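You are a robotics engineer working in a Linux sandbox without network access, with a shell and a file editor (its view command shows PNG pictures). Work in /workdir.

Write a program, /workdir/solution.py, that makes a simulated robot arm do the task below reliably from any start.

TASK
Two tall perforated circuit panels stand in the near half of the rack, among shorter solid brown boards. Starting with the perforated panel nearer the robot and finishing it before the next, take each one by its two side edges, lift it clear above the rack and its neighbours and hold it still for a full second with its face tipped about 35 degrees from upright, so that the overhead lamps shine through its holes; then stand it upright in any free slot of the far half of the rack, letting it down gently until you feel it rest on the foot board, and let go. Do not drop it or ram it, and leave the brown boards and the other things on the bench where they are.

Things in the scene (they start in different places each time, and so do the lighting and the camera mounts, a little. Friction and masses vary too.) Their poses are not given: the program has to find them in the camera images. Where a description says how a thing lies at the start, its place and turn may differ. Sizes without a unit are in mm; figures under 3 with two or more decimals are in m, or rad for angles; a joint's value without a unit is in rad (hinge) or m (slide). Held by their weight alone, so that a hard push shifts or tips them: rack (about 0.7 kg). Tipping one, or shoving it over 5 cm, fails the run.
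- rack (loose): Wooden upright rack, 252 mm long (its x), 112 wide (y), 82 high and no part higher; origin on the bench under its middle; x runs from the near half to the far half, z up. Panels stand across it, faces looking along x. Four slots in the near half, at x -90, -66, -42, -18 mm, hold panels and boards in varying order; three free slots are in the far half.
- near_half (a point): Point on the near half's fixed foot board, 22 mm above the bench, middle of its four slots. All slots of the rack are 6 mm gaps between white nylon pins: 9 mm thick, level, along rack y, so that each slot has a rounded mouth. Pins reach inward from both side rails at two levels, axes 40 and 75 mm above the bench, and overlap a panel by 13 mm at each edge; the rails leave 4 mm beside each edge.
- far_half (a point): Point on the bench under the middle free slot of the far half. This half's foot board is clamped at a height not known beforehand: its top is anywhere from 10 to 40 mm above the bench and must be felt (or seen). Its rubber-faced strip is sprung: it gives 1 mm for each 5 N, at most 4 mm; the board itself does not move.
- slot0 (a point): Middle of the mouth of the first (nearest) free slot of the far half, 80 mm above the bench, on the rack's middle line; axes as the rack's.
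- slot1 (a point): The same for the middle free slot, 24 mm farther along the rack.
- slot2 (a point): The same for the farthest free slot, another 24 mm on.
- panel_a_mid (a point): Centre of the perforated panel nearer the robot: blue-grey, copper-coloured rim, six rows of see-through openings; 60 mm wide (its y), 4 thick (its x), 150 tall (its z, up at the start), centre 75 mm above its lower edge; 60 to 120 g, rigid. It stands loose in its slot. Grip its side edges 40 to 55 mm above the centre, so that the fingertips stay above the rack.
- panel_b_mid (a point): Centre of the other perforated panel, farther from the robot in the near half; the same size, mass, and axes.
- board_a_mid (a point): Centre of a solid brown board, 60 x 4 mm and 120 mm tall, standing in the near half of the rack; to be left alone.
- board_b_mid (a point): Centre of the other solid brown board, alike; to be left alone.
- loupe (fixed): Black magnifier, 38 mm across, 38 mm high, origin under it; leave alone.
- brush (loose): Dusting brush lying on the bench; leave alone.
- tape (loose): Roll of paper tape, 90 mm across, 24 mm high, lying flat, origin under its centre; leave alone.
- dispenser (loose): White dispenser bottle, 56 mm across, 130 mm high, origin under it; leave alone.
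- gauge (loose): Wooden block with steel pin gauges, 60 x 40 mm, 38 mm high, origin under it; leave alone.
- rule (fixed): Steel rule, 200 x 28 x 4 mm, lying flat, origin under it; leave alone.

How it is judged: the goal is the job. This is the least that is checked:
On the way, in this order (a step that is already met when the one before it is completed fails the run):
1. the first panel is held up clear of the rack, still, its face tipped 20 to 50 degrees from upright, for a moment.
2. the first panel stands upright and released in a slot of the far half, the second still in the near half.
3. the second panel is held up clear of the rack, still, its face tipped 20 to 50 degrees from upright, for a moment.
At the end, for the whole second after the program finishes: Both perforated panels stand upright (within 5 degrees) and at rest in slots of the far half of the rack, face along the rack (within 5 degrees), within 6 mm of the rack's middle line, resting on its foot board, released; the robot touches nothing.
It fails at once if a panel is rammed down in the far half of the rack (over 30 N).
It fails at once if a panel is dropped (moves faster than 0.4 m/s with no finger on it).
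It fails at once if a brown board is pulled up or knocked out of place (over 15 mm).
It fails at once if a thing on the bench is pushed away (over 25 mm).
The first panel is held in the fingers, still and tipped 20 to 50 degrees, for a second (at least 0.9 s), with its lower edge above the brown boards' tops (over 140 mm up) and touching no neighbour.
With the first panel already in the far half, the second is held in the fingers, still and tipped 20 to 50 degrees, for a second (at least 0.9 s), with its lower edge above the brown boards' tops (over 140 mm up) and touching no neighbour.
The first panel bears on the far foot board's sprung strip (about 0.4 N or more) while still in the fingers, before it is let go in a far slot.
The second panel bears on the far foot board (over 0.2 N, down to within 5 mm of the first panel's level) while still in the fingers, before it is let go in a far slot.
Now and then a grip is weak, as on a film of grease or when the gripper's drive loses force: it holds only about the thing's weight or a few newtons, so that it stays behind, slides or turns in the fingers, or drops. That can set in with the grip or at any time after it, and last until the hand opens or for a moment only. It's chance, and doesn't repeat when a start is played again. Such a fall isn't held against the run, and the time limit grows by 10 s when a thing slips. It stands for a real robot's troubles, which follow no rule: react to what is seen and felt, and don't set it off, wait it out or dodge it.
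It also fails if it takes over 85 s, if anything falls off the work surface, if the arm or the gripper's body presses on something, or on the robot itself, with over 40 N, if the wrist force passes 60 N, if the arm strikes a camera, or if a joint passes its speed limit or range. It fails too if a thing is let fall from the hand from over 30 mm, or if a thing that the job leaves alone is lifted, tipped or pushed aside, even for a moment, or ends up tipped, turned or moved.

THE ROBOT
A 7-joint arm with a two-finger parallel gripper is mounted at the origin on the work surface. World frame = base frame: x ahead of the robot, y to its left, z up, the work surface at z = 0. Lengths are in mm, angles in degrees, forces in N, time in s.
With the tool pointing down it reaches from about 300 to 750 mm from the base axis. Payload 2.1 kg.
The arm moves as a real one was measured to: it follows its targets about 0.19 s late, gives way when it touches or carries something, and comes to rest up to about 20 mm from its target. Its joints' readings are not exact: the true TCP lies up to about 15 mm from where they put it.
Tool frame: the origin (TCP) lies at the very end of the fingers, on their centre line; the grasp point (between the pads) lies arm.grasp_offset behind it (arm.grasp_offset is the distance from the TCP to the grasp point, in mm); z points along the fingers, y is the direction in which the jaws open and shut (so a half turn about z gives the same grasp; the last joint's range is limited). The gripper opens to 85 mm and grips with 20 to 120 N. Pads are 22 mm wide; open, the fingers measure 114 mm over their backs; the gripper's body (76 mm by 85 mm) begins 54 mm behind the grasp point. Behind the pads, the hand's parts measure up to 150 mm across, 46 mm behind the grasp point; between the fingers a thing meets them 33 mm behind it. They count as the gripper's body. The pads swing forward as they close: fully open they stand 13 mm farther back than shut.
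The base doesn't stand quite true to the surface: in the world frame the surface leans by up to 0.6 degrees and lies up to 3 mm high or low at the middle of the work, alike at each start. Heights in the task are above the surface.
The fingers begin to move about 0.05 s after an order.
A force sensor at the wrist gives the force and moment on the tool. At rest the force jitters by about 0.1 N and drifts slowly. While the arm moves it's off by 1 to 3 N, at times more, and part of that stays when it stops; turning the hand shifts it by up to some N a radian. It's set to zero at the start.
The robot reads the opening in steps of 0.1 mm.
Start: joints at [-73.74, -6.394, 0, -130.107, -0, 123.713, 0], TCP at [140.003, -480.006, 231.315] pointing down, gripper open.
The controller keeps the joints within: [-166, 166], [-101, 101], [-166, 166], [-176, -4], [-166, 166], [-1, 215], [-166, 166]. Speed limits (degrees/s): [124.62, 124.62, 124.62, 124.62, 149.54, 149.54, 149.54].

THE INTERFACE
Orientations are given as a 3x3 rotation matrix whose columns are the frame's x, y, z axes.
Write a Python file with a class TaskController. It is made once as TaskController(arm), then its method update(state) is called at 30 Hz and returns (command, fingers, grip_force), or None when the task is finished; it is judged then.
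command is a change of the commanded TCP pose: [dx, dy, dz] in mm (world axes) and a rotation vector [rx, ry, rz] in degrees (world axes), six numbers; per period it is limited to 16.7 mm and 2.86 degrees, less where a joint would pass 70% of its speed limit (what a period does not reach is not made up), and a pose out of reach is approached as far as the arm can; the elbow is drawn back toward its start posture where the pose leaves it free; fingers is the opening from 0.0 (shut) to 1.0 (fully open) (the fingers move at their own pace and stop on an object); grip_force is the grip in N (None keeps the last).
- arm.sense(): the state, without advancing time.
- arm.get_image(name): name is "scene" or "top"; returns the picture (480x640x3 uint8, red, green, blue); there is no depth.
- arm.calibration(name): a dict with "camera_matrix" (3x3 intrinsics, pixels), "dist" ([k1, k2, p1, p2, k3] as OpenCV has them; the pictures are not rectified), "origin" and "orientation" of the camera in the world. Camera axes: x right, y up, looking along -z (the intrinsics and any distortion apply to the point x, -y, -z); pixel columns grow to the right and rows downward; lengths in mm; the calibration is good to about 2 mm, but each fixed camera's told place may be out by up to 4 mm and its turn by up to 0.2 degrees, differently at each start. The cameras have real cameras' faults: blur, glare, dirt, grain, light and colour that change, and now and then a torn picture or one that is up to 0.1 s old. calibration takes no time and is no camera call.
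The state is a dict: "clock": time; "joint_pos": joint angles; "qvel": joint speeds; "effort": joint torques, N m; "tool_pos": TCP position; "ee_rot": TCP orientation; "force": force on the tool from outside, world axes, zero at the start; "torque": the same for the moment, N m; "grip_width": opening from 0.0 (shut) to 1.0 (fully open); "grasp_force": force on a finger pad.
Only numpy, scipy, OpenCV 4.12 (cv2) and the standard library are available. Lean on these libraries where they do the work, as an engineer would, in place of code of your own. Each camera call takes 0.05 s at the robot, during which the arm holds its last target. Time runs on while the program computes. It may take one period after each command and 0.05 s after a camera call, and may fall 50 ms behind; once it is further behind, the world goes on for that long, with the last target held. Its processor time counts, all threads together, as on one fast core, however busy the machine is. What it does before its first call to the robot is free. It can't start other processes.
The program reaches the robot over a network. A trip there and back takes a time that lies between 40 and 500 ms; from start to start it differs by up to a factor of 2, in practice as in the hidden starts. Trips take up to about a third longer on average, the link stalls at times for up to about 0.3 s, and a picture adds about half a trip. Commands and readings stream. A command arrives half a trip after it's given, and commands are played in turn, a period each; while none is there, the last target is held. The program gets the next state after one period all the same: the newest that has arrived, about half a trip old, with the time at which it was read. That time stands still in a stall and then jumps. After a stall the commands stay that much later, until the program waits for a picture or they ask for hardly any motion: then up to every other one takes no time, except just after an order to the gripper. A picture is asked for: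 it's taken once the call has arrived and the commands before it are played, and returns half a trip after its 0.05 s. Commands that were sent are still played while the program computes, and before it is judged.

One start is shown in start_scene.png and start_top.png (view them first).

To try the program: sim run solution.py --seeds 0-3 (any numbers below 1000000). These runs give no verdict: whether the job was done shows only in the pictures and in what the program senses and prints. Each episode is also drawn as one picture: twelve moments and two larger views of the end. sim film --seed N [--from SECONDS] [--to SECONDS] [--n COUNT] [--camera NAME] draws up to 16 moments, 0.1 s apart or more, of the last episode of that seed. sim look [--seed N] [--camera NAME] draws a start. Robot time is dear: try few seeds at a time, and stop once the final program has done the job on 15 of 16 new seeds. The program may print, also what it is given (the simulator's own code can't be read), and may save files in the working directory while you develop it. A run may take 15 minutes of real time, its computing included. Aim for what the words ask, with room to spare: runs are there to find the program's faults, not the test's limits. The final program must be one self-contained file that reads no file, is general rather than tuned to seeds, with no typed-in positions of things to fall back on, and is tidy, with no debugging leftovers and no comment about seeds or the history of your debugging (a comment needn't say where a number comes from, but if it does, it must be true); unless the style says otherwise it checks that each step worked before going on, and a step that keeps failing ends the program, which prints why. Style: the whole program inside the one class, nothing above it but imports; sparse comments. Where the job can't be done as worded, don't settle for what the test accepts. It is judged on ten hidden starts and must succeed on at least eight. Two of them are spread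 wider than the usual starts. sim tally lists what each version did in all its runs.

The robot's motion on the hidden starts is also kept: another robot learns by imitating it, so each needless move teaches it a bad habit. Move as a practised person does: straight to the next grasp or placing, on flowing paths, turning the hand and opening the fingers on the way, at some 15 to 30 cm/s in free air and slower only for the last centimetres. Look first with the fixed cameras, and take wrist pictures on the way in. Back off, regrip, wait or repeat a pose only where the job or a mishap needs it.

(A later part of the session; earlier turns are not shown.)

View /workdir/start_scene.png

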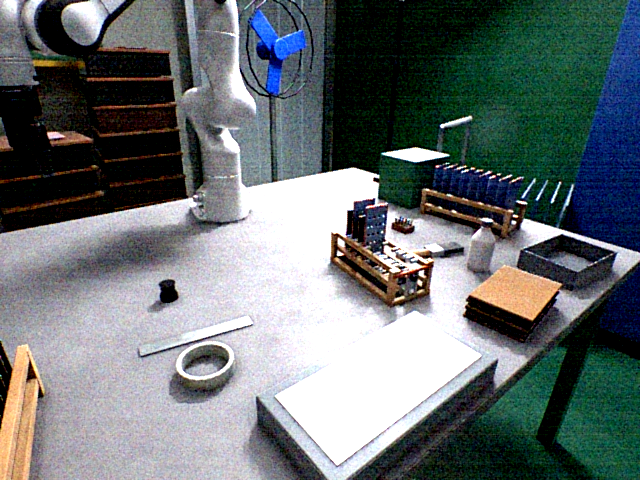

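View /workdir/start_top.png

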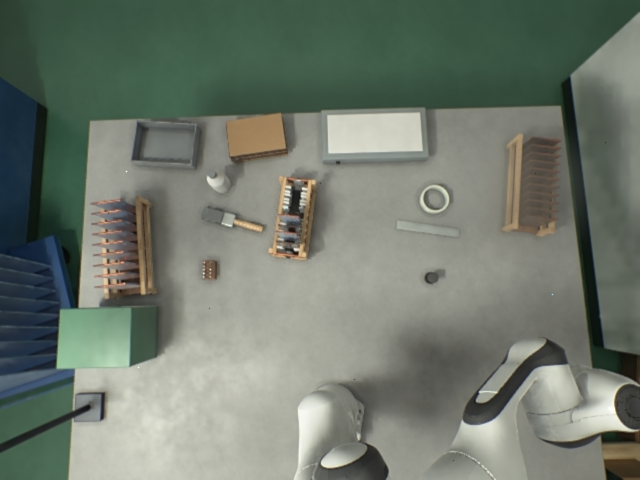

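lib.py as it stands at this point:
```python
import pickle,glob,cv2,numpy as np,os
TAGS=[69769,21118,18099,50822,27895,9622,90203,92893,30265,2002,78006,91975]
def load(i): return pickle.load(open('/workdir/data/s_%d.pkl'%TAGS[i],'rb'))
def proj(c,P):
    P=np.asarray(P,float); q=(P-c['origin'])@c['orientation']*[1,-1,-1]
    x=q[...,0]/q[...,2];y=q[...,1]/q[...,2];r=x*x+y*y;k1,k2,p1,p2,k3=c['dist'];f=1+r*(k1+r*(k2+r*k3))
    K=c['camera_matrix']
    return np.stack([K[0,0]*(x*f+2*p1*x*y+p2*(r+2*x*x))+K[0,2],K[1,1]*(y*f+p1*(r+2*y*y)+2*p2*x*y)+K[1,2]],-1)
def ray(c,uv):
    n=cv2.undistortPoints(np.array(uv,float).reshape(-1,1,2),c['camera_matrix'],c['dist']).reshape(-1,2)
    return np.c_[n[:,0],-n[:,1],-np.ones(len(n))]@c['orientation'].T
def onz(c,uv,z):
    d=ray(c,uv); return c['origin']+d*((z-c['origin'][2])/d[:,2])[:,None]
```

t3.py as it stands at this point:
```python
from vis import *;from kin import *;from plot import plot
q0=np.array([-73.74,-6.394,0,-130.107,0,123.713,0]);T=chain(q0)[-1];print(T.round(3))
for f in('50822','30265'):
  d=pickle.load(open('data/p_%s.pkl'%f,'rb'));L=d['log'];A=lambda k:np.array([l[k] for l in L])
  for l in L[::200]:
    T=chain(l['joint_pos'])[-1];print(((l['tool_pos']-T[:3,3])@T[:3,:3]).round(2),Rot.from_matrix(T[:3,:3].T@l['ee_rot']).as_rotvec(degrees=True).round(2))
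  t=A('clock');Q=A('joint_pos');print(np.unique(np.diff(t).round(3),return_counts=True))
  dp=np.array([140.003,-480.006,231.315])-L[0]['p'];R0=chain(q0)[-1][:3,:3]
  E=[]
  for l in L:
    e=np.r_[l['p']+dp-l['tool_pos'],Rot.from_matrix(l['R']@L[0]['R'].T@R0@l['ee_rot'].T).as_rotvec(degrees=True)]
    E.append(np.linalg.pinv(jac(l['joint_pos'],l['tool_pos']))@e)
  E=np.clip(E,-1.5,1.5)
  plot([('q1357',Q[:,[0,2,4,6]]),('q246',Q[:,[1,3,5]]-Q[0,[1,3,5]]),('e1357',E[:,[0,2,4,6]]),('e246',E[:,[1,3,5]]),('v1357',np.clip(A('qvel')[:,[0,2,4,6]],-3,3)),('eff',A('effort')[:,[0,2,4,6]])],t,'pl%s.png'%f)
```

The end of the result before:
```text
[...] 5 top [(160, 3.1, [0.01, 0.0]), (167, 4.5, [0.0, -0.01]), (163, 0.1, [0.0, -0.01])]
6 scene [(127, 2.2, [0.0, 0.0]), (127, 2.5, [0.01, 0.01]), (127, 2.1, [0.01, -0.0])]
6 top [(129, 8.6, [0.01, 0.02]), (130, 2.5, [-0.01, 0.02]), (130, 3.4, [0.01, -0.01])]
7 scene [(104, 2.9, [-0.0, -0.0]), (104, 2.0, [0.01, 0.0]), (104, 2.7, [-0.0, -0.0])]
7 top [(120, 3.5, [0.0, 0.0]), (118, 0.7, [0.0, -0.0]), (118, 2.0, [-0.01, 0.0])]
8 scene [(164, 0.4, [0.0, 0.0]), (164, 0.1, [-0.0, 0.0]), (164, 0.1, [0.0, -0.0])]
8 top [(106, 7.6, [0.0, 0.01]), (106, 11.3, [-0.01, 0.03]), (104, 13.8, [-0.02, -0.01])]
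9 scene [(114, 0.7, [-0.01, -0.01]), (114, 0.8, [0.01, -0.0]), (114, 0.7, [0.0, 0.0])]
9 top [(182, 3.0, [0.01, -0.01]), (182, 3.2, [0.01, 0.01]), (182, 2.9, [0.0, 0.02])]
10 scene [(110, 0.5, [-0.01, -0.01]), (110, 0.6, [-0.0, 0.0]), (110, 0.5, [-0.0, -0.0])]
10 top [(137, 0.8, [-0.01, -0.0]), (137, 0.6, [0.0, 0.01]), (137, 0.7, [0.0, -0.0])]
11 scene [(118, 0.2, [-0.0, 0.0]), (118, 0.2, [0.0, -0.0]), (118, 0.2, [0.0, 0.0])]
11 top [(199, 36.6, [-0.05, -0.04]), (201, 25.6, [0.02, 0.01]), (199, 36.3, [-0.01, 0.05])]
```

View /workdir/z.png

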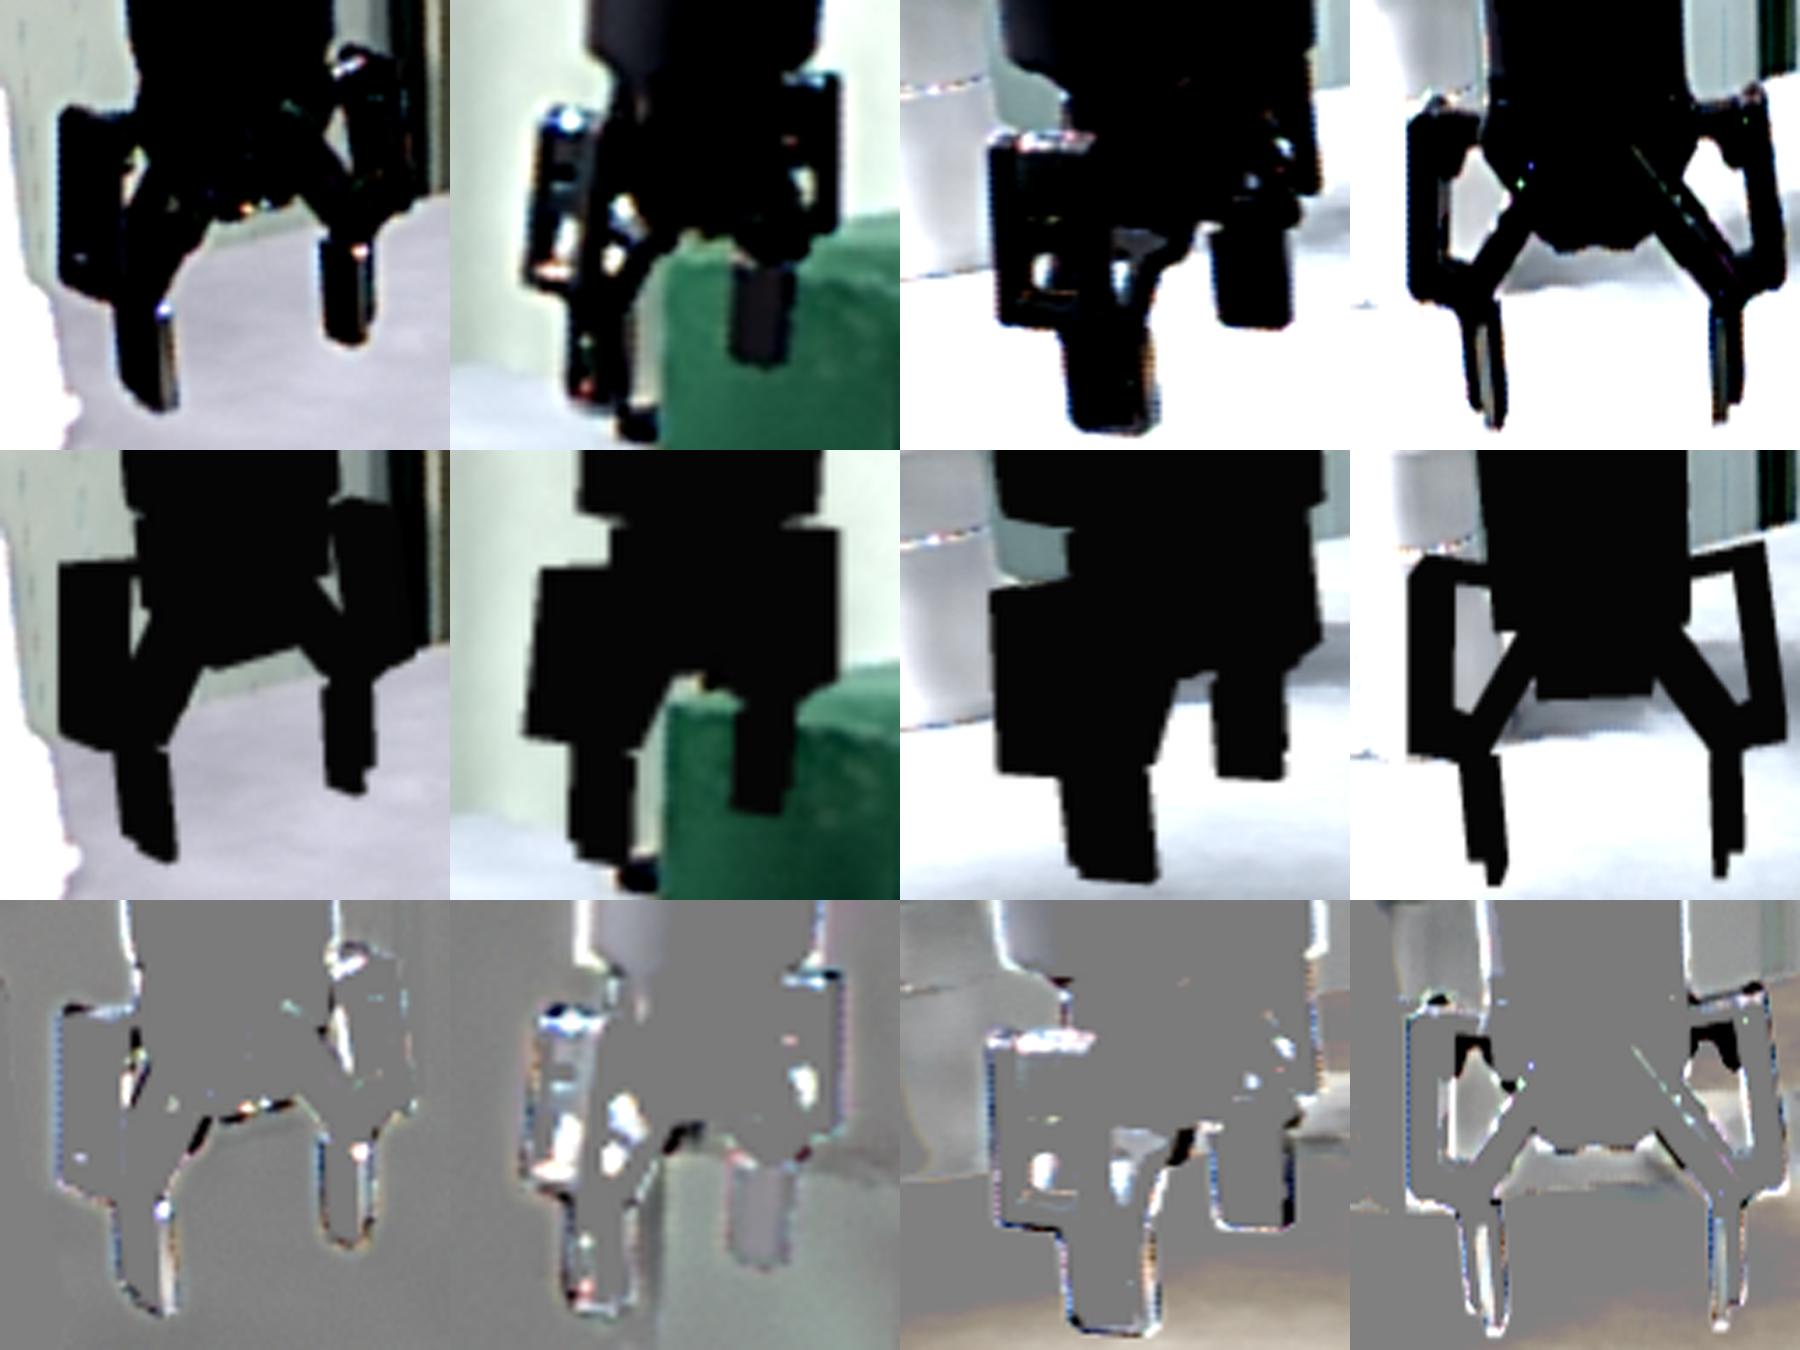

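```bash
cd /workdir; cat > solution.py <<'E'
import itertools
from collections import deque

import cv2
import numpy as np
from scipy.spatial.transform import Rotation


class TaskController:
    """Shows two perforated panels to the lamps and moves them to the rack's far half.

    Box models are fitted to the pictures, and a Kalman filter turns the fits into the rack's
    pose, the cameras' and joints' errors and the panel's place in the hand. Poses are 4x4
    matrices in mm; a panel's frame is the middle of its lower edge, with the rack's axes.
    """

    DT = 1 / 30
    NEAR_SLOTS = (-90, -66, -42, -18)
    FAR_SLOTS = (34, 58, 82)
    NEAR_FOOT, HIGHEST_FOOT, LOWEST_FOOT, MOUTH = 22, 40, 10, 82
    PANEL_HEIGHT, PANEL_WIDTH, FULL_OPENING = 150, 60, 85
    GRIP_DEPTH = 44  # of the TCP below the panel's top edge
    GRIP_FORCE = 70
    SHOW_TILT, SHOW_HEIGHT, HOVER_HEIGHT = 35, 215, 102
    SPEED, TURN_SPEED = 280, 60
    TRIES = 4

    # Arm: modified DH rows (a, d, alpha), and its servo's behaviour in SI units.
    LINKS = ((0, 333, 0), (0, 0, -90), (0, 316, 90), (82.5, 0, 90), (-82.5, 384, -90), (0, 0, 90), (88, 0, 90))
    TCP_Z, FLANGE_Z, CAP_Z, CAP_RADIUS = 280.4, 107, -80, 34
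    JOINT_STIFFNESS, TOOL_STIFFNESS = np.diag([40, 30, 50, 25, 35, 25, 10]), np.diag([400] * 3 + [15] * 3)
    JOINT_DAMPING, TOOL_DAMPING = np.diag([4, 6, 5, 5, 3, 2, 1]), np.diag([37] * 3 + [2] * 3)
    FRICTION = np.array([0.75, 0.9, 0.65, 0.68, 0.7, 0.62, 0.3])
    ELBOW_RETURN = 0.66
    TO_SI = np.repeat([1e-3, np.pi / 180], 3)

    # Parts of the filter's state, in mm and degrees; HELD is x, z and pitch in the hand.
    RACK, JOINTS, HELD = slice(0, 6), slice(18, 25), slice(25, 28)
    CAMERA = {"top": slice(6, 12), "scene": slice(12, 18)}
    PRIOR = np.r_[50, 50, 2.5, 0.3, 0.3, 10, ([2.5] * 3 + [0.12] * 3) * 2, [0.3] * 7, 10, 10, 5]

    WOOD, COPPER, FOOT, CLAMP, PIN, PANEL, RIM, BOARD, HAND, CARRIED = 0, 3, 4, 5, 6, 10, 11, 12, 13, 14
    CORNERS = np.array(list(itertools.product((0, 1), repeat=3)))

    class Failure(Exception):
        pass

    def __init__(self, arm):
        cv2.setNumThreads(1)
        self.arm = arm
        self.cameras = {name: self._camera(arm.calibration(name)) for name in self.CAMERA}
        self.frame_boxes = self._frame_boxes()
        self.hand_parts = self._hand_parts()
        self.down = self._pose(turn=(180, 0, 0))
        self.x = np.zeros(len(self.PRIOR))
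        self.cov = np.diag(self.PRIOR ** 2)
        self.standing = {}  # slot x -> height of the lower edge of the panel in it
        self.boards = []
        self.far_foot = None
        self.backdrop = None

        self.state = arm.sense()
        self.forces = deque([self.state["force"]], maxlen=10)
        self.target = self._hand()
        self.sent = self.target.copy()
        self.trail = deque([self.target] * 14, maxlen=14)
        self.trim = np.zeros(6)
        self.rub = np.zeros(7)
        self.fingers = 1.0
        self.job = self._job()

    def update(self, state):
        self.state = state
        self.forces.append(state["force"])
        try:
            command = next(self.job, None)
        except self.Failure as failure:
            print(f"Stopped: {failure}")
            return None
        return None if command is None else (command, self.fingers, self.GRIP_FORCE)

    # ---- The job ----

    def _job(self):
        self._survey()
        for source, goal in zip(sorted(self.standing), (self.FAR_SLOTS[2], self.FAR_SLOTS[0])):
            yield from self._transfer(source, goal)
        yield from self._move(self._above(self.FAR_SLOTS[0]))
        yield from self._settle()
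        self._check_rack(self._picture("scene"))
        print("Both panels were shown and stand in the far half.")

    def _transfer(self, slot, goal):
        for _ in range(self.TRIES):
            if not (yield from self._pick(slot)):
                print("The grip missed the panel.")
                continue
            shown = yield from self._show(slot, goal)
            if self._holding() and (yield from self._place(goal)):
                if shown:
                    return
                print("The panel turned in the fingers while it was shown; gripping it afresh.")
                slot = goal
            else:
                print("The panel slipped out of the fingers.")
                slot = yield from self._find_slipped(slot, goal)
        raise self.Failure(f"a panel could not be moved in {self.TRIES} tries")

    def _pick(self, slot):
        self.fingers = 1.0
        yield from self._move(*self._route_to(slot))
        yield from self._settle()
        self._look_at_hand()
        grip = self._grip_pose(slot)
        level = self._in_rack(self.target)[2, 3] - self._in_rack(grip)[2, 3]
        blocked = self._force_guard(5)
        yield from self._move(self._raised(grip, level - 10), grip, speed=130, stop=blocked)
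        yield from self._settle(tolerance=2, stop=blocked)
        if blocked():
            return False
        self.fingers = 0.0
        widths = deque(maxlen=4)
        for _ in range(45):
            yield self._track(self.target, correct=False)
            widths.append(self._opening())
            if widths[0] < self.FULL_OPENING - 5 and np.ptp(widths) < 0.3 and self.state["grasp_force"] > 0:
                break
        if not self._holding():
            yield from self._open()
            return False
        self._note_grip(slot, self.standing.pop(slot))
        return True

    def _show(self, slot, goal):
        """Lifts the panel, holds it tipped and tells whether it stayed tipped."""
        def lost():
            return not self._holding()

        lifted = self._rack() @ self._pose((0, 0, self.SHOW_HEIGHT - self._in_rack(self._panel())[2, 3]))
        lifted = lifted @ self._in_rack(self.target @ self._held())
        shown = self._rack() @ self._pose((goal, 0, self.SHOW_HEIGHT), (0, -self.SHOW_TILT, 0))
        yield from self._move(lifted, shown, tip=self._held(), overlap=0.25, stop=lost)
        yield from self._settle(stop=lost)
        yield from self._pause(1.2, stop=lost)
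        if lost():
            return False
        self._look_at_panel()
        return abs(self._tilt(self._panel()) - self.SHOW_TILT) < 10

    def _place(self, slot):
        """Stands the panel in a far slot; false if it left the fingers before that."""
        nudge = np.zeros(3)
        for _ in range(self.TRIES + 1):
            hover = self._rack() @ self._pose(nudge + (slot, 0, self.HOVER_HEIGHT))
            blocked = self._force_guard(6)
            yield from self._move(hover, tip=self._held(), stop=lambda: blocked() or not self._holding())
            yield from self._settle(stop=blocked)
            if not self._holding():
                return False
            self._look_at_panel()
            level = self._in_rack(self._panel())[2, 3]
            if level < self.MOUTH + 8:
                continue
            over = [self._rack() @ self._pose(nudge + (slot, 0, z)) for z in (level - 3, self.MOUTH + 6)]
            yield from self._move(*over, tip=self._held(), speed=60)
            yield from self._settle(tolerance=1.5, tip=self._held(), still=False)
            push, twist = yield from self._lower()
            if not self._holding():
                return False
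            level = self._in_rack(self._panel())[2, 3]
            if level < (self.HIGHEST_FOOT + 3 if self.far_foot is None else self.far_foot + 4):
                self.standing[slot] = level
                self.far_foot = level if self.far_foot is None else self.far_foot
                yield from self._open()
                self._loosen_rack()
                return True
            print(f"The panel caught {level:.0f} mm above the bench; lifting it to try again.")
            self._loosen_rack()
            if abs(push[0]) > 0.6:
                nudge[0] += 3 * np.sign(push[0])
            else:
                nudge[1] -= 3 * np.sign(twist)
            yield from self._move(self._raised(self.target, self.HOVER_HEIGHT - level), speed=120, correct=False)
        raise self.Failure("the panel would not go down into its slot")

    def _lower(self):
        """Lets the panel down until it is borne; returns the force and the moment about rack x."""
        axes = self._rack()[:3, :3]
        zero, zero_torque = np.mean(self.forces, axis=0), self.state["torque"]
        foot = self.HIGHEST_FOOT if self.far_foot is None else self.far_foot
        speed, borne = 0.0, 0
        for _ in range(360):
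            push = (self._force() - zero) @ axes
            level = self._in_rack(self._panel())[2, 3]
            borne = borne + 1 if push[2] > 2 else 0
            if borne > 8 or not self._holding():
                return push, (self.state["torque"] - zero_torque) @ axes[:, 0]
            if level < self.LOWEST_FOOT - 12:
                raise self.Failure("no foot board was felt under the panel")
            wanted = 35 if foot + 16 < level < self.MOUTH - 4 else 16
            speed = 0.0 if borne else speed + np.clip(wanted - speed, -4, 4)
            give = 4 * (push[:2] - np.clip(push[:2], -0.8, 0.8))
            step = self._pose(axes @ np.r_[give, -speed] * self.DT)
            yield self._track(step @ self.target, correct=level > self.MOUTH)
        raise self.Failure("the panel did not come to rest")

    def _open(self):
        self.fingers = 1.0
        for _ in range(60):
            if self._opening() > self.FULL_OPENING - 8:
                return
            yield self._track(self.target, correct=False)
        raise self.Failure("the fingers did not open")

    def _find_slipped(self, source, goal):
        raise self.Failure("the panel fell")
        yield

    def _route_to(self, slot):
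        """Waypoints for the open hand to just above a standing panel."""
        above = self._above(slot)
        here, there = self._in_rack(self.target)[:3, 3], self._in_rack(above)[:3, 3]
        clear = max(self.standing.values()) + self.PANEL_HEIGHT + 25
        if np.linalg.norm((here - there)[:2]) < 15:
            return [above]
        route = [self._raised(self.target, clear - here[2])] if here[2] < clear - 10 else []
        return route + [self._raised(above, max(clear, here[2]) - there[2]), above]

    def _grip_pose(self, slot):
        height = self.standing[slot] + self.PANEL_HEIGHT - self.GRIP_DEPTH
        return self._rack() @ self._pose((slot, 0, height)) @ self.down

    def _above(self, slot):
        return self._raised(self._grip_pose(slot), self.GRIP_DEPTH + 20)

    def _opening(self):
        return self.state["grip_width"] * self.FULL_OPENING

    def _holding(self):
        return abs(self._opening() - self.PANEL_WIDTH) < 5

    def _force(self):
        return np.mean(list(self.forces)[-3:], axis=0)

    def _force_guard(self, limit):
        zero = np.mean(self.forces, axis=0)
        return lambda: (self._force() - zero)[2] > limit

    # ---- Motion ----

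    def _move(self, *goals, tip=np.eye(4), speed=SPEED, overlap=0.4, stop=None, correct=True):
        """Takes a frame fixed to the hand through the goals, each leg blending into the next."""
        start = self.target @ tip
        to_hand = np.linalg.inv(tip)
        legs, end, last = [], 0.0, 0.0
        for a, b in zip((start,) + goals, goals):
            leg = self._between(a, b)
            length = max(np.linalg.norm(leg[:3]), np.linalg.norm(self._between(a @ to_hand, b @ to_hand)[:3]))
            time = max(1.5 * length / speed, 1.5 * np.linalg.norm(leg[3:]) / self.TURN_SPEED,
                       np.sqrt(6 * length / 900), 0.2)
            begin = max(end - min(overlap * last, 0.8 * time), 0.0)
            legs.append((leg, begin, time))
            end, last = begin + time, time
        for now in np.arange(self.DT, end + self.DT, self.DT):
            if stop and stop():
                self.target = self._hand()
                return
            pose = start
            for leg, begin, time in legs:
                u = np.clip((now - begin) / time, 0, 1)
                pose = self._shifted(pose, leg * u * u * (3 - 2 * u))
            yield self._track(pose @ to_hand, correct)

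    def _settle(self, tolerance=np.inf, tip=np.eye(4), still=True, stop=None):
        """Waits, for a limited time, until the arm has caught up with its target."""
        recent = deque(maxlen=4)
        for _ in range(45):
            if stop and stop():
                return
            pose = self._hand() @ tip
            if not recent or self.state["clock"] > recent[-1][0]:
                recent.append((self.state["clock"], pose[:3, 3]))
            error = self._between(pose, self.target @ tip)
            calm = len(recent) == 4 and np.linalg.norm(recent[0][1] - recent[-1][1]) < 0.7
            if (calm or not still) and np.linalg.norm(error[:2]) < tolerance and np.linalg.norm(error[:3]) < 12:
                return
            yield self._track(self.target)

    def _pause(self, time, stop):
        for _ in range(round(time / self.DT)):
            if stop():
                return
            yield self._track(self.target, correct=False)

    def _track(self, target, correct=True):
        """The command that leads the soft arm to the target despite its damping and friction."""
        hand = self._hand()
        angles = self.state["joint_pos"]
        links = self._links(angles)
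        flange = self._jacobian(links, self.FLANGE_Z)
        jacobian = self._jacobian(links, self.TCP_Z)
        inverse = np.linalg.pinv(jacobian)
        rates = inverse @ (self._between(self.target, target) * self.TO_SI) / self.DT
        rates -= (np.eye(7) - inverse @ jacobian)[:, 2] * self.ELBOW_RETURN * np.radians(angles[2])
        self.target = target
        self.trail.append(target)

        self.rub += rates * self.DT / np.radians(0.15)
        if correct:
            # The delay varies, so the error is taken from the nearest of the recent targets.
            errors = np.array([self._between(hand, past) for past in list(self.trail)[:-4]])
            error = errors[np.argmin(((errors * (1, 1, 1, 3, 3, 3)) ** 2).sum(axis=1))]
            travel = self._between(self.trail[-9], self.trail[-7]) * (1, 1, 1, 3, 3, 3)
            error = error / (1 + (np.linalg.norm(travel) / 5) ** 2)
            self.trim = np.clip(self.trim + 1.5 * self.DT * error, [-25] * 3 + [-4] * 3, [25] * 3 + [4] * 3)
            self.rub += 8 * self.DT * np.degrees(inverse @ (error * self.TO_SI))
        self.rub = np.clip(self.rub, -1, 1)

        stiffness = self.JOINT_STIFFNESS + flange.T @ self.TOOL_STIFFNESS @ flange
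        damping = self.JOINT_DAMPING + flange.T @ self.TOOL_DAMPING @ flange
        lead = jacobian @ np.linalg.solve(stiffness, damping @ rates + self.FRICTION * self.rub) / self.TO_SI
        reading_error = self._between(hand, links[-1] @ self._pose((0, 0, self.TCP_Z)))
        command = self._between(self.sent, self._shifted(target, lead + self.trim + reading_error))
        command /= max(1, np.linalg.norm(command[:3]) / 14, np.linalg.norm(command[3:]) / 2.3)
        self.sent = self._shifted(self.sent, command)
        return command

    # ---- Geometry ----

    @staticmethod
    def _pose(place=(0, 0, 0), turn=(0, 0, 0)):
        pose = np.eye(4)
        pose[:3, :3] = cv2.Rodrigues(np.radians(turn, dtype=float))[0]
        pose[:3, 3] = place
        return pose

    @staticmethod
    def _between(a, b):
        return np.r_[b[:3, 3] - a[:3, 3], Rotation.from_matrix(b[:3, :3] @ a[:3, :3].T).as_rotvec(degrees=True)]

    @staticmethod
    def _apply(pose, points):
        return np.asarray(points) @ pose[:3, :3].T + pose[:3, 3]

    def _shifted(self, pose, change):
        moved = self._pose(turn=change[3:]) @ pose
        moved[:3, 3] = pose[:3, 3] + change[:3]
        return moved

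    def _raised(self, pose, height):
        return self._pose(self._rack()[:3, 2] * height) @ pose

    def _links(self, angles):
        frames = [np.eye(4)]
        for (a, d, alpha), angle in zip(self.LINKS, np.radians(angles)):
            ca, sa, c, s = np.cos(np.radians(alpha)), np.sin(np.radians(alpha)), np.cos(angle), np.sin(angle)
            frames.append(frames[-1] @ np.array(
                [[c, -s, 0, a], [s * ca, c * ca, -sa, -sa * d], [s * sa, c * sa, ca, ca * d], [0, 0, 0, 1]]))
        return np.array(frames[1:])

    def _jacobian(self, links, reach):
        axes, point = links[:, :3, 2], self._apply(links[-1], (0, 0, reach))
        return np.vstack([np.cross(axes, point - links[:, :3, 3]).T / 1000, axes.T])

    # ---- Estimates: each pose is a function of the filter's state ----

    def _rack(self, x=None):
        return self._pose(*np.split((self.x if x is None else x)[self.RACK], 2))

    def _hand(self, x=None):
        angles = self.state["joint_pos"] + (self.x if x is None else x)[self.JOINTS]
        return self._links(angles)[-1] @ self._pose((0, 0, self.TCP_Z))

    def _held(self, x=None):
        along, depth, pitch = (self.x if x is None else x)[self.HELD]
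        return self._pose((along, 0, depth), (0, pitch, 0)) @ self.down

    def _panel(self, x=None):
        return self._hand(x) @ self._held(x)

    def _view(self, name, x=None):
        return np.linalg.inv(self._shifted(self.cameras[name]["pose"], (self.x if x is None else x)[self.CAMERA[name]]))

    def _in_rack(self, pose, x=None):
        return np.linalg.inv(self._rack(x)) @ pose

    def _tilt(self, pose, x=None):
        up = self._in_rack(pose, x)[:3, 2]
        return np.degrees(np.arctan2(-up[0], up[2]))

    def _observe(self, predict, seen, noise, gate=np.inf):
        """Kalman update; false, with nothing changed, if the observation is too unlikely."""
        expected = np.ravel(predict(self.x))
        slope = np.array([np.ravel(predict(self.x + step)) - expected for step in 0.01 * np.eye(len(self.x))]).T / 0.01
        spread = slope @ self.cov @ slope.T + np.diag(np.broadcast_to(np.square(noise), expected.shape))
        surprise = np.ravel(seen) - expected
        if surprise @ np.linalg.solve(spread, surprise) > gate ** 2:
            return False
        gain = np.linalg.solve(spread, slope @ self.cov).T
        before = self._hand()
        self.x = self.x + gain @ surprise
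        self.cov = self.cov - gain @ spread @ gain.T
        change = self._between(before, self._hand())
        self.target = self._shifted(self.target, change)
        self.trail.extend([self.target] * self.trail.maxlen)
        return True

    def _observe_pose(self, name, model, seen, points, noise, gate=5):
        def pixels(pose, x):
            return self._project(name, self._apply(self._view(name, x) @ pose, points))

        return self._observe(lambda x: pixels(model(x), x), pixels(seen, self.x), noise, gate)

    def _loosen(self, part, spread):
        self.cov[part, part] += np.diag(np.square(spread))

    def _loosen_rack(self):
        self._loosen(self.RACK, (1, 1, 0, 0, 0, 0.4))

    def _note_grip(self, slot, foot):
        """The gripped panel still stands in its slot, which tells where it is in the hand."""
        def panel_in_rack(x):
            panel = self._panel(x)
            pins, edge = self._apply(self._in_rack(panel, x), [(0, 0, 60 - foot), (0, 0, 0)])
            return pins[0], edge[2], self._tilt(panel, x)

        self.x[self.HELD] = 0, self.PANEL_HEIGHT - self.GRIP_DEPTH, 0
        self._loosen(self.HELD, (30, 30, 15))
        self._observe(panel_in_rack, (slot, foot, 0), (0.5, 0.3, 0.7))
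        self.trim += self._between(self._hand(), self.target)
        self.target = self._hand()
        self.trail.extend([self.target] * self.trail.maxlen)

    # ---- Looking ----

    def _picture(self, name):
        picture = self.arm.get_image(name).astype(np.float32)
        self.state = self.arm.sense()
        return picture

    def _survey(self):
        """Finds the rack and which of its slots hold the perforated panels."""
        for _ in range(self.TRIES):
            pictures = {name: self._picture(name) for name in self.CAMERA}
            if self._find_rack(pictures):
                self.backdrop = pictures["scene"]
                return
            self.x[:] = 0
            self.cov = np.diag(self.PRIOR ** 2)
        raise self.Failure("the rack and its panels could not be made out")

    def _find_rack(self, pictures):
        score, *place, yaw = self._search_rack(pictures["top"])
        if score < 0.4:
            return False
        self.x[self.RACK] = *place, 0, 0, 0, yaw
        self.standing, self.boards = {}, self.NEAR_SLOTS
        poses = {"top": self._align("top", pictures["top"], self._rack_parts(), self._rack(), (5, 5, 0.1, 0.01, 0.01, 3))}
        poses["scene"] = self._align("scene", pictures["scene"], self._rack_parts(), poses["top"],
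                                     (3, 3, 2, 0.01, 0.01, 0.3), blurs=(2.5, 2, 1.5, 1.2, 1))
        pairs = list(itertools.combinations(self.NEAR_SLOTS, 2))
        models = [self._rack_parts(dict.fromkeys(pair, self.NEAR_FOOT), set(self.NEAR_SLOTS) - set(pair)) for pair in pairs]
        misfit = sum(self._misfits(name, pictures[name], models, poses[name]) for name in poses)
        pair = pairs[np.argmin(misfit)]
        self.standing, self.boards = dict.fromkeys(pair, self.NEAR_FOOT), set(self.NEAR_SLOTS) - set(pair)
        return np.sort(misfit)[1] - misfit.min() > 15 and all(
            self._see_rack(name, pictures[name], poses[name]) for name in poses)

    def _search_rack(self, picture):
        """Matches the outline of the wooden frame on a plan of the arm's reach."""
        xs, ys = np.arange(200, 950, 4.0), np.arange(-500, 500, 4.0)
        plan = np.stack(np.meshgrid(xs, ys, [70.0], indexing="ij"), axis=-1)[:, :, 0]
        colour = self._sample(picture, self._project("top", self._apply(self._view("top"), plan)))
        colour /= np.median(colour, axis=(0, 1)) + 1
        wood = np.clip((colour[..., 0] - colour[..., 2]) / (colour.mean(axis=2) + 0.3), 0, 0.3)
        half = 40
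        grid = 4.0 * np.mgrid[-half:half + 1, -half:half + 1]
        found = []
        for yaw in range(-60, 61, 3):
            x, y = np.abs(np.tensordot(self._pose(turn=(0, 0, -yaw))[:2, :2], grid, 1))
            outline = (x < 122) & (y < 54) & ((y > 34) | (x > 114))
            _, score, _, (j, i) = cv2.minMaxLoc(cv2.matchTemplate(wood, np.float32(outline), cv2.TM_CCOEFF_NORMED))
            found.append((score, xs[i + half], ys[j + half], yaw))
        return max(found)

    def _see_rack(self, name, picture, guess=None, others=()):
        guess = self._rack() if guess is None else guess
        seen = self._align(name, picture, self._rack_parts(), guess, (2, 2, 1, 0.03, 0.03, 1), others, blurs=(1.2, 0.9, 0.7, 0.7))
        return self._observe_pose(name, self._rack, seen, [(-90, 0, 90), (90, 0, 60)], 0.3)

    def _check_rack(self, picture):
        pass

    def _look_at_hand(self):
        self._loosen(self.JOINTS, [0.03] * 7)
        for _ in range(self.TRIES):
            top, scene = self._picture("top"), self._picture("scene")
            self._see_rack("scene", scene)
            if self._see_cap(top) & self._see_fingers(scene):
                return
        raise self.Failure("the hand could not be made out")

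    def _see_cap(self, picture):
        """Finds the round dark cap on the wrist, which lies on the hand's axis."""
        cap = self._pose((0, 0, self.CAP_Z - self.TCP_Z))
        angles = np.linspace(0, 2 * np.pi, 48, endpoint=False)
        circle = np.c_[np.cos(angles), np.sin(angles), 0 * angles]

        def ring(radius, x):
            return self._project("top", self._apply(self._view("top", x) @ self._hand(x) @ cap, radius * circle))

        inner, outer = ring(self.CAP_RADIUS - 2, self.x), ring(self.CAP_RADIUS + 2, self.x)
        grey = np.log(cv2.GaussianBlur(picture.mean(axis=2), (0, 0), 0.7) + 20)
        shift = np.zeros(2)
        for step in (1, 0.1):
            shifts = shift + step * np.mgrid[-14:15, -14:15].reshape(2, -1).T[:, None]
            contrast = np.tanh(2 * (self._sample(grey, outer + shifts) - self._sample(grey, inner + shifts))).mean(axis=1)
            shift = shifts[np.argmax(contrast), 0]
        return contrast.max() > 0.25 and self._observe(lambda x: ring(0, x)[0], ring(0, self.x)[0] + shift, 0.6, gate=5)

    def _see_fingers(self, picture):
        guess = self._hand()
        window = self._window("scene", self.hand_parts, guess, 14)
        image, backdrop = picture[window], self._matched_backdrop(picture)[window]
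        likeness = self._differs(image, backdrop) - self._differs(image, np.percentile(image, 5))
        _, guess = self._search_outline(likeness, window, self.hand_parts, guess, 12)
        seen = self._align("scene", picture, self.hand_parts, guess, (2, 2, 2, 0.3, 0.3, 0.3),
                           backdrop=self._matched_backdrop(picture), blurs=(1.2, 0.9, 0.7, 0.7))
        return self._observe_pose("scene", self._hand, seen, [(0, 0, -60)], 0.4)

    def _look_at_panel(self):
        self._picture("scene")

    def _matched_backdrop(self, picture):
        """The first scene picture under the light of this one."""
        now, then = (cv2.resize(image, (32, 480), interpolation=cv2.INTER_AREA) + 20 for image in (picture, self.backdrop))
        gain = cv2.blur(np.median(now / then, axis=1, keepdims=True), (1, 9))
        return (self.backdrop + 20) * gain - 20

    @staticmethod
    def _differs(a, b):
        squares = np.square(np.sqrt(np.maximum(a, 0) + 10) - np.sqrt(np.maximum(b, 0) + 10)).sum(axis=2)
        return np.float32(squares / (squares + 6))

    def _search_outline(self, likeness, window, parts, pose, reach):
        """Slides the parts' silhouette over a likeness map; returns the best score and pose."""
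        view = self._view("scene")
        labels, _ = self._render("scene", [(boxes, view @ pose @ at) for boxes, at in parts], window, 1)
        outline = np.float32(labels > 0)[reach:-reach, reach:-reach]
        _, score, _, corner = cv2.minMaxLoc(cv2.matchTemplate(likeness, outline, cv2.TM_CCORR))
        across = (np.array(corner) - reach) * (view @ pose)[2, 3] / self.cameras["scene"]["matrix"][0, 0]
        return score / outline.sum(), self._pose(across @ view[:2, :3]) @ pose

    # ---- Models: a part is (boxes, pose), a box is (material, low corner, high corner) ----

    def _frame_boxes(self):
        boxes = [(self.FOOT, -110, -32, 8, 110, 32, 22), (self.CLAMP, 98, -12, 10, 121, 12, 68)]
        for side in (1, -1):
            boxes += [(self.WOOD, 106 * end, 42 * side, 0, 120 * end, 56 * side, 82) for end in (1, -1)]
            boxes += [(self.WOOD, -120, 34 * side, 69, 120, 42 * side, 81),
                      (self.WOOD + 1, -120, 34 * side, 34, 120, 42 * side, 46),
                      (self.WOOD + 2, -106, 42 * side, 0, 106, 54 * side, 10),
                      (self.WOOD + 2, 108 * side, -42, 0, 119 * side, 42, 10),
                      (self.COPPER, 117.5 * side, -52, 69.5, 122.5 * side, 52, 74.5)]
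            for slot, gap, level in itertools.product(self.NEAR_SLOTS + self.FAR_SLOTS, (-7.5, 7.5), (40, 75)):
                shade = self.PIN + 2 * (slot > 0) + (level > 50)
                boxes.append((shade, slot + gap - 4, 16.5 * side, level - 4, slot + gap + 4, 34 * side, level + 4))
        return boxes

    def _panel_boxes(self, x, z, face):
        return [(face, x - 2, -28.5, z, x + 2, 28.5, z + 148), (face + 1, x - 2, -30, z + 148, x + 2, 30, z + 150),
                (face + 1, x - 2, -30, z, x + 2, -28.5, z + 148), (face + 1, x - 2, 28.5, z, x + 2, 30, z + 148)]

    def _rack_parts(self, standing=None, boards=None):
        boxes = list(self.frame_boxes)
        for slot, foot in (self.standing if standing is None else standing).items():
            boxes += self._panel_boxes(slot, foot, self.PANEL)
        for slot in self.boards if boards is None else boards:
            boxes.append((self.BOARD, slot - 2, -30, self.NEAR_FOOT, slot + 2, 30, self.NEAR_FOOT + 120))
        return [(np.array(boxes, float), np.eye(4))]

    def _hand_parts(self):
        """The open gripper in the TCP's frame."""
        def part(pose, *boxes):
            return np.array([(self.HAND, *box) for box in boxes], float), pose

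        parts = [part(self._pose(turn=(0, 0, a)), (-36, -9.6, -150, 36, 9.6, -124)) for a in range(0, 180, 30)]
        parts.append(part(np.eye(4), (-10, -37, -124, 10, 37, -95), (-14, -22, -124, 14, 22, -75)))
        links = ((30, -107, 62, -111, 6.5, 3), (60, -113, 67, -59, 13.5, 6), (13, -103, 50, -58, 12, 6), (68, -65, 50, -58, 12.5, 3.5))
        for side in (np.eye(4), self._pose(turn=(0, 0, 180))):
            parts.append(part(side, (-9.5, 43, -51, 9.5, 48, -14), (-8, 46, -59, 8, 55, -22)))
            for y0, z0, y1, z1, width, depth in links:
                along = self._pose((0, y0, z0), (np.degrees(np.arctan2(z1 - z0, y1 - y0)), 0, 0))
                parts.append(part(side @ along, (-width, 0, -depth, width, np.hypot(y1 - y0, z1 - z0), depth)))
        return parts

    # ---- Fitting models to pictures ----

    def _camera(self, calibration):
        matrix, dist = np.array(calibration["camera_matrix"], float), np.array(calibration["dist"], float)
        pixels = np.float32(np.mgrid[:480, :640][::-1].reshape(2, -1).T)
        flat = cv2.undistortPoints(pixels[:, None], matrix, dist).reshape(480, 640, 2)
        pose = self._pose(calibration["origin"])
        pose[:3, :3] = np.array(calibration["orientation"]) * (1, -1, -1)
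        return {"matrix": matrix, "dist": dist, "pose": pose, "rays": np.dstack([flat, np.ones((480, 640), np.float32)])}

    def _project(self, name, points):
        camera = self.cameras[name]
        pixels, _ = cv2.projectPoints(points.reshape(-1, 3), np.zeros(3), np.zeros(3), camera["matrix"], camera["dist"])
        return pixels.reshape(*points.shape[:-1], 2)

    @staticmethod
    def _sample(image, pixels):
        return cv2.remap(image, np.float32(pixels), None, cv2.INTER_LINEAR)

    def _box_pixels(self, name, boxes, pose):
        corners = boxes[:, None, 1:4] + self.CORNERS * (boxes[:, None, 4:7] - boxes[:, None, 1:4])
        return self._project(name, self._apply(pose, corners))

    def _window(self, name, parts, pose, margin):
        view = self._view(name)
        pixels = np.vstack([self._box_pixels(name, boxes, view @ pose @ at).reshape(-1, 2) for boxes, at in parts])
        low = np.clip(pixels.min(axis=0) - margin, 0, (600, 440)).astype(int)
        high = np.clip(pixels.max(axis=0) + margin + 1, low + 40, (640, 480)).astype(int)
        return np.s_[low[1]:high[1], low[0]:high[0]]

    def _render(self, name, parts, window, scale):
        """Ray-casts parts posed in the camera's frame to a label per box face and a depth."""
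        rays = cv2.resize(self.cameras[name]["rays"][window], None, fx=scale, fy=scale)
        size = rays.shape[1::-1]
        depth = np.full(rays.shape[:2], np.inf, np.float32)
        labels = np.zeros(rays.shape[:2], np.int32)
        for boxes, pose in parts:
            pixels = (self._box_pixels(name, boxes, pose) - (window[1].start, window[0].start) + 0.5) * scale
            lows = np.clip(pixels.min(axis=1) - 1, 0, size).astype(int)
            highs = np.clip(pixels.max(axis=1) + 2, 0, size).astype(int)
            walls = np.float32(boxes[:, 1:].reshape(-1, 2, 3) + pose[:3, 3] @ pose[:3, :3])[..., None, None]
            turn = np.float32(pose[:3, :3].T)
            for material, wall, low, high in zip(boxes[:, 0].astype(int), walls, lows, highs):
                area = np.s_[low[1]:high[1], low[0]:high[0]]
                crossings = wall / (np.tensordot(turn, rays[area], (1, 2)) + 1e-9)
                entries = np.minimum(*crossings)
                entry = entries.max(axis=0)
                hit = entry < np.minimum(np.maximum(*crossings).min(axis=0), depth[area])
                depth[area][hit] = entry[hit]
                labels[area][hit] = 1 + 3 * material + entries[:, hit].argmax(axis=0)
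        return labels, depth

    @staticmethod
    def _coverage(labels, blur):
        """Each label's share of each pixel, from a rendering at twice the size; background first."""
        used = np.bincount(labels.ravel()) > 0
        used[0] = True
        rows, columns = np.indices(labels.shape) // 2
        height, width, count = labels.shape[0] // 2, labels.shape[1] // 2, used.sum()
        cells = (rows * width + columns) * count + np.cumsum(used)[labels] - 1
        shares = np.bincount(cells.ravel(), minlength=height * width * count).reshape(height, width, count)
        return np.atleast_3d(cv2.GaussianBlur(np.float32(shares) / 4, (0, 0), blur))

    @staticmethod
    def _fill(image, known, blur):
        weighted = np.dstack([image, np.ones_like(image[..., 0])]) * known[..., None]
        smooth = cv2.GaussianBlur(weighted, (0, 0), blur) + 0.01 * cv2.blur(weighted, (41, 41))
        return smooth[..., :3] / (smooth[..., 3:] + 1e-9)

    @staticmethod
    def _paint(image, shares, background):
        """The model's picture, each face taking the colour that suits the image best."""
        behind = shares[..., :1] * background
        faces = shares[..., 1:].reshape(-1, shares.shape[2] - 1)
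        normal = faces.T @ faces + 0.05 * np.eye(faces.shape[1], dtype=np.float32)
        colours = np.linalg.solve(normal, faces.T @ (image - behind).reshape(-1, 3) + 0.05 * image.mean())
        return (faces @ colours).reshape(image.shape) + behind

    def _misfits(self, name, picture, models, pose):
        window = self._window(name, sum(models, []), pose, 8)
        image, view = picture[window], self._view(name)
        shares = [self._coverage(self._render(name, [(boxes, view @ pose @ at) for boxes, at in parts], window, 2)[0], 0.7)
                  for parts in models]
        background = self._fill(image, np.min([share[..., 0] for share in shares], axis=0) > 0.97, 2)
        return np.array([self._differs(image, self._paint(image, share, background)).sum() for share in shares])

    def _align(self, name, picture, parts, pose, freedom, others=(), backdrop=None, blurs=(1.5, 1.2, 1)):
        """Gauss-Newton fit of the parts' pose; freedom is its prior spread in their own frame."""
        window = self._window(name, parts, pose, 8)
        image, view, camera = picture[window], self._view(name), self.cameras[name]
        prior = np.diag(np.square(freedom, dtype=float) ** -1)
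        moved = np.zeros(6)
        for blur in blurs:
            placed = view @ pose
            scene = [(boxes, placed @ at) for boxes, at in parts] + [(boxes, view @ at) for boxes, at in others]
            labels, depth = self._render(name, scene, window, 2)
            shares = self._coverage(labels, blur)
            clear = shares[..., 0] > 0.97
            if backdrop is None:
                background = self._fill(image, clear, 2)
            else:
                background = backdrop[window] + self._fill(image - backdrop[window], clear, 5)
            painted = self._paint(image, shares, background)
            depth = cv2.erode(depth, np.ones((7, 7), np.uint8))[::2, ::2]
            used = depth < 1e5
            rays, depth = camera["rays"][window][used], depth[used][:, None, None]
            down, right = (slope[used] for slope in np.gradient(painted, axis=(0, 1)))
            inward = -right * rays[:, :1] - down * rays[:, 1:2]
            shift = -camera["matrix"][0, 0] / depth * np.dstack([right, down, inward]) @ placed[:3, :3]
            levers = (rays[:, None] * depth - placed[:3, 3]) @ placed[:3, :3]
            slopes = np.dstack([shift, np.radians(np.cross(levers, shift))]).reshape(-1, 6)
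            residual = (image - painted)[used]
            squares = np.square(residual).sum(axis=1)
            weighted = slopes.T * np.repeat(1 / (squares + 2 * np.median(squares) + 30), 3)
            step = np.linalg.solve(weighted @ slopes + prior, weighted @ residual.ravel() - prior @ moved)
            moved += step
            pose = pose @ self._pose(step[:3], step[3:])
        return pose
E
cat > t8.py <<'E'
from lib import *;import time;from solution import TaskController as TC
np.set_printoptions(linewidth=220,suppress=True,precision=2)
class Arm:
    def __init__(s,cal,ims,st):s.cal,s.ims,s.st=cal,ims,st
    def calibration(s,n):return s.cal[n]
    def get_image(s,n):return s.ims[n]
    def sense(s):return s.st
class T(TC):
    def _misfits(s,*a):
        m=super()._misfits(*a);s.m.append((m-m.min()).round());return m
if __name__=='__main__':
  for i in range(12):
    d=load(i)
    for k in range(2):
        c=T(Arm(d['cal'],{n:d['ims'][n][k] for n in d['ims']},d['st']));c.m=[];t=time.time();c._survey()
        print(i,sorted(c.standing),c.x[:6],c.m,round(time.time()-t,2))
  for f in('50822','30265'):
    d=pickle.load(open('data/p_%s.pkl'%f,'rb'))
    for name,ims,st in d['shots'][1:4]:
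        a=Arm(d['cal'],*d['shots'][0][1:]);c=T(a);c.m=[];c._survey();a.ims,a.st=ims,st;c.state=st
        for r in(30,32,34,36,38):
          pass
        t=time.time();c._look_at_hand();print(name,c._hand()[:3,3]-st['tool_pos'],c.x[18:25],c._in_rack(c._hand())[:3,3],time.time()-t)
E
OMP_NUM_THREADS=1 python3 t8.py
```

```text
0 [-66, -18] [602.06 -97.37   0.25   0.01   0.12 -14.29] [array([102.,  41.,  47., 103.,   0.,  55.], dtype=float32), array([511., 607., 295., 314.,   0., 183.], dtype=float32)] 0.31
0 [-66, -18] [602.06 -97.25   0.19   0.01   0.08 -14.21] [array([107.,  42.,  48., 105.,   0.,  52.], dtype=float32), array([468., 547., 255., 280.,   0., 188.], dtype=float32)] 0.29
1 [-90, -42] [563.99  10.57  -1.6    0.04  -0.32  13.47] [array([115.,   0., 120., 131.,  14., 129.], dtype=float32), array([148.,   0., 274., 116., 345., 346.], dtype=float32)] 0.27
1 [-90, -42] [563.97  10.61  -1.63   0.04  -0.32  13.47] [array([116.,   0., 123., 133.,  13., 131.], dtype=float32), array([140.,   0., 260., 108., 337., 332.], dtype=float32)] 0.26
2 [-66, -18] [595.2   30.59  -0.98   0.     0.01 -12.06] [array([ 82., 123.,  50.,  85.,   0.,  49.], dtype=float32), array([393., 421., 239., 252.,   0., 198.], dtype=float32)] 0.28
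2 [-66, -18] [595.2   30.6   -0.98   0.     0.01 -12.05] [array([ 82., 124.,  51.,  82.,   0.,  49.], dtype=float32), array([394., 423., 238., 255.,   0., 197.], dtype=float32)] 0.28
3 [-66, -42] [ 609.56 -131.76   -1.39    0.     -0.      1.86] [array([18., 21., 40.,  0., 53., 57.], dtype=float32), array([533., 171., 919.,   0., 787., 612.], dtype=float32)] 0.32
3 [-66, -42] [ 609.48 -131.76   -1.42    0.     -0.01    1.88] [array([21., 18., 40.,  0., 53., 59.], dtype=float32), array([515., 167., 900.,   0., 766., 590.], dtype=float32)] 0.29
4 [-90, -42] [593.21 -65.4   -0.55   0.01   0.12 -12.47] [array([18., 28.,  9.,  2., 21.,  0.], dtype=float32), array([120.,   0., 286., 165., 387., 335.], dtype=float32)] 0.26
4 [-90, -42] [593.27 -65.42  -0.55   0.01   0.12 -12.45] [array([19., 30.,  7.,  5., 21.,  0.], dtype=float32), array([116.,   0., 334., 170., 424., 353.], dtype=float32)] 0.27
5 [-66, -18] [550.21 -10.31  -1.51   0.     0.05  -6.48] [array([113.,  69.,  65., 106.,   0.,  55.], dtype=float32), array([436., 469., 225., 292.,   0., 150.], dtype=float32)] 0.24
5 [-66, -18] [550.29 -10.29  -1.51   0.     0.03  -6.48] [array([105.,  68.,  59., 103.,   0.,  50.], dtype=float32), array([424., 468., 200., 280.,   0., 132.], dtype=float32)] 0.24
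6 [-66, -18] [516.3   28.22  -1.41  -0.    -0.04  -3.79] [array([74., 47., 76., 75.,  0., 67.], dtype=float32), array([458., 471., 274., 299.,   0., 224.], dtype=float32)] 0.23
6 [-66, -18] [516.12  28.28  -1.47  -0.    -0.02  -3.69] [array([71., 47., 74., 73.,  0., 65.], dtype=float32), array([457., 470., 279., 294.,   0., 232.], dtype=float32)] 0.23
7 [-90, -18] [586.19 176.2   -1.39   0.01   0.09  -7.88] [array([50., 62.,  0., 65., 49., 41.], dtype=float32), array([497., 507.,   0., 541., 362., 380.], dtype=float32)] 0.24
7 [-90, -18] [586.15 176.17  -1.37   0.01   0.1   -7.86] [array([51., 61.,  0., 65., 48., 41.], dtype=float32), array([500., 508.,   0., 537., 363., 383.], dtype=float32)] 0.24
8 [-66, -18] [598.5  163.74  -2.55   0.    -0.04   7.83] [array([62.,  0., 37., 58., 11., 31.], dtype=float32), array([283., 306., 206., 229.,   0., 131.], dtype=float32)] 0.24
8 [-66, -18] [598.54 163.73  -2.55   0.    -0.04   7.84] [array([72.,  0., 49., 67., 11., 40.], dtype=float32), array([249., 271., 200., 195.,   0., 113.], dtype=float32)] 0.24
9 [-66, -42] [ 511.75 -115.83   -0.15   -0.      0.04    7.67] [array([35., 34., 11.,  0., 18., 18.], dtype=float32), array([429., 286., 869.,   0., 610., 582.], dtype=float32)] 0.28
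9 [-66, -42] [ 511.72 -115.83   -0.16   -0.      0.03    7.65] [array([34., 34., 13.,  0., 19., 20.], dtype=float32), array([423., 278., 869.,   0., 609., 581.], dtype=float32)] 0.26
10 [-90, -18] [588.69 -51.54  -1.31  -0.    -0.03 -10.22] [array([184., 195.,   0.,  85., 165., 156.], dtype=float32), array([447., 424.,   0., 465., 294., 255.], dtype=float32)] 0.25
10 [-90, -18] [588.73 -51.56  -1.31  -0.    -0.03 -10.21] [array([181., 193.,   0.,  84., 158., 151.], dtype=float32), array([444., 424.,   0., 467., 296., 256.], dtype=float32)] 0.25
11 [-90, -42] [546.34  95.91  -1.89   0.01   0.08 -13.84] [array([37.,  0., 48., 38.,  9., 33.], dtype=float32), array([140.,   0., 570., 157., 658., 575.], dtype=float32)] 0.23
11 [-90, -42] [545.83  95.95  -2.04   0.01   0.11 -13.66] [array([41.,  0., 25., 28.,  8., 27.], dtype=float32), array([136.,   0., 568., 151., 651., 564.], dtype=float32)] 0.23
hi [-0.25  2.08 -1.79] [ 0.11  0.13  0.1  -0.06 -0.03 -0.03  0.  ] [-64.46   3.67 255.85] 0.10218930244445801
lo [-0.4   2.12 -1.7 ] [ 0.11  0.12  0.1  -0.07 -0.05 -0.02  0.  ] [-66.46   4.05 202.96] 0.1017603874206543
far [-0.52  1.95 -2.17] [ 0.1   0.13  0.06 -0.07 -0.04 -0.02  0.  ] [ 58.31   3.19 200.52] 0.1047060489654541
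hi [-0.08  0.06 -1.83] [-0.02  0.1  -0.02 -0.16  0.11  0.24  0.  ] [-69.66   0.72 255.97] 0.08299016952514648
lo [-1.94  0.29 -2.65] [ 0.05  0.19  0.05 -0.09 -0.07 -0.14  0.  ] [-71.69   0.37 203.25] 0.08061933517456055
far [-0.32 -0.84 -0.63] [-0.02  0.04 -0.03 -0.01 -0.02 -0.08  0.  ] [ 55.32  -1.21 203.58] 0.07991790771484375
```

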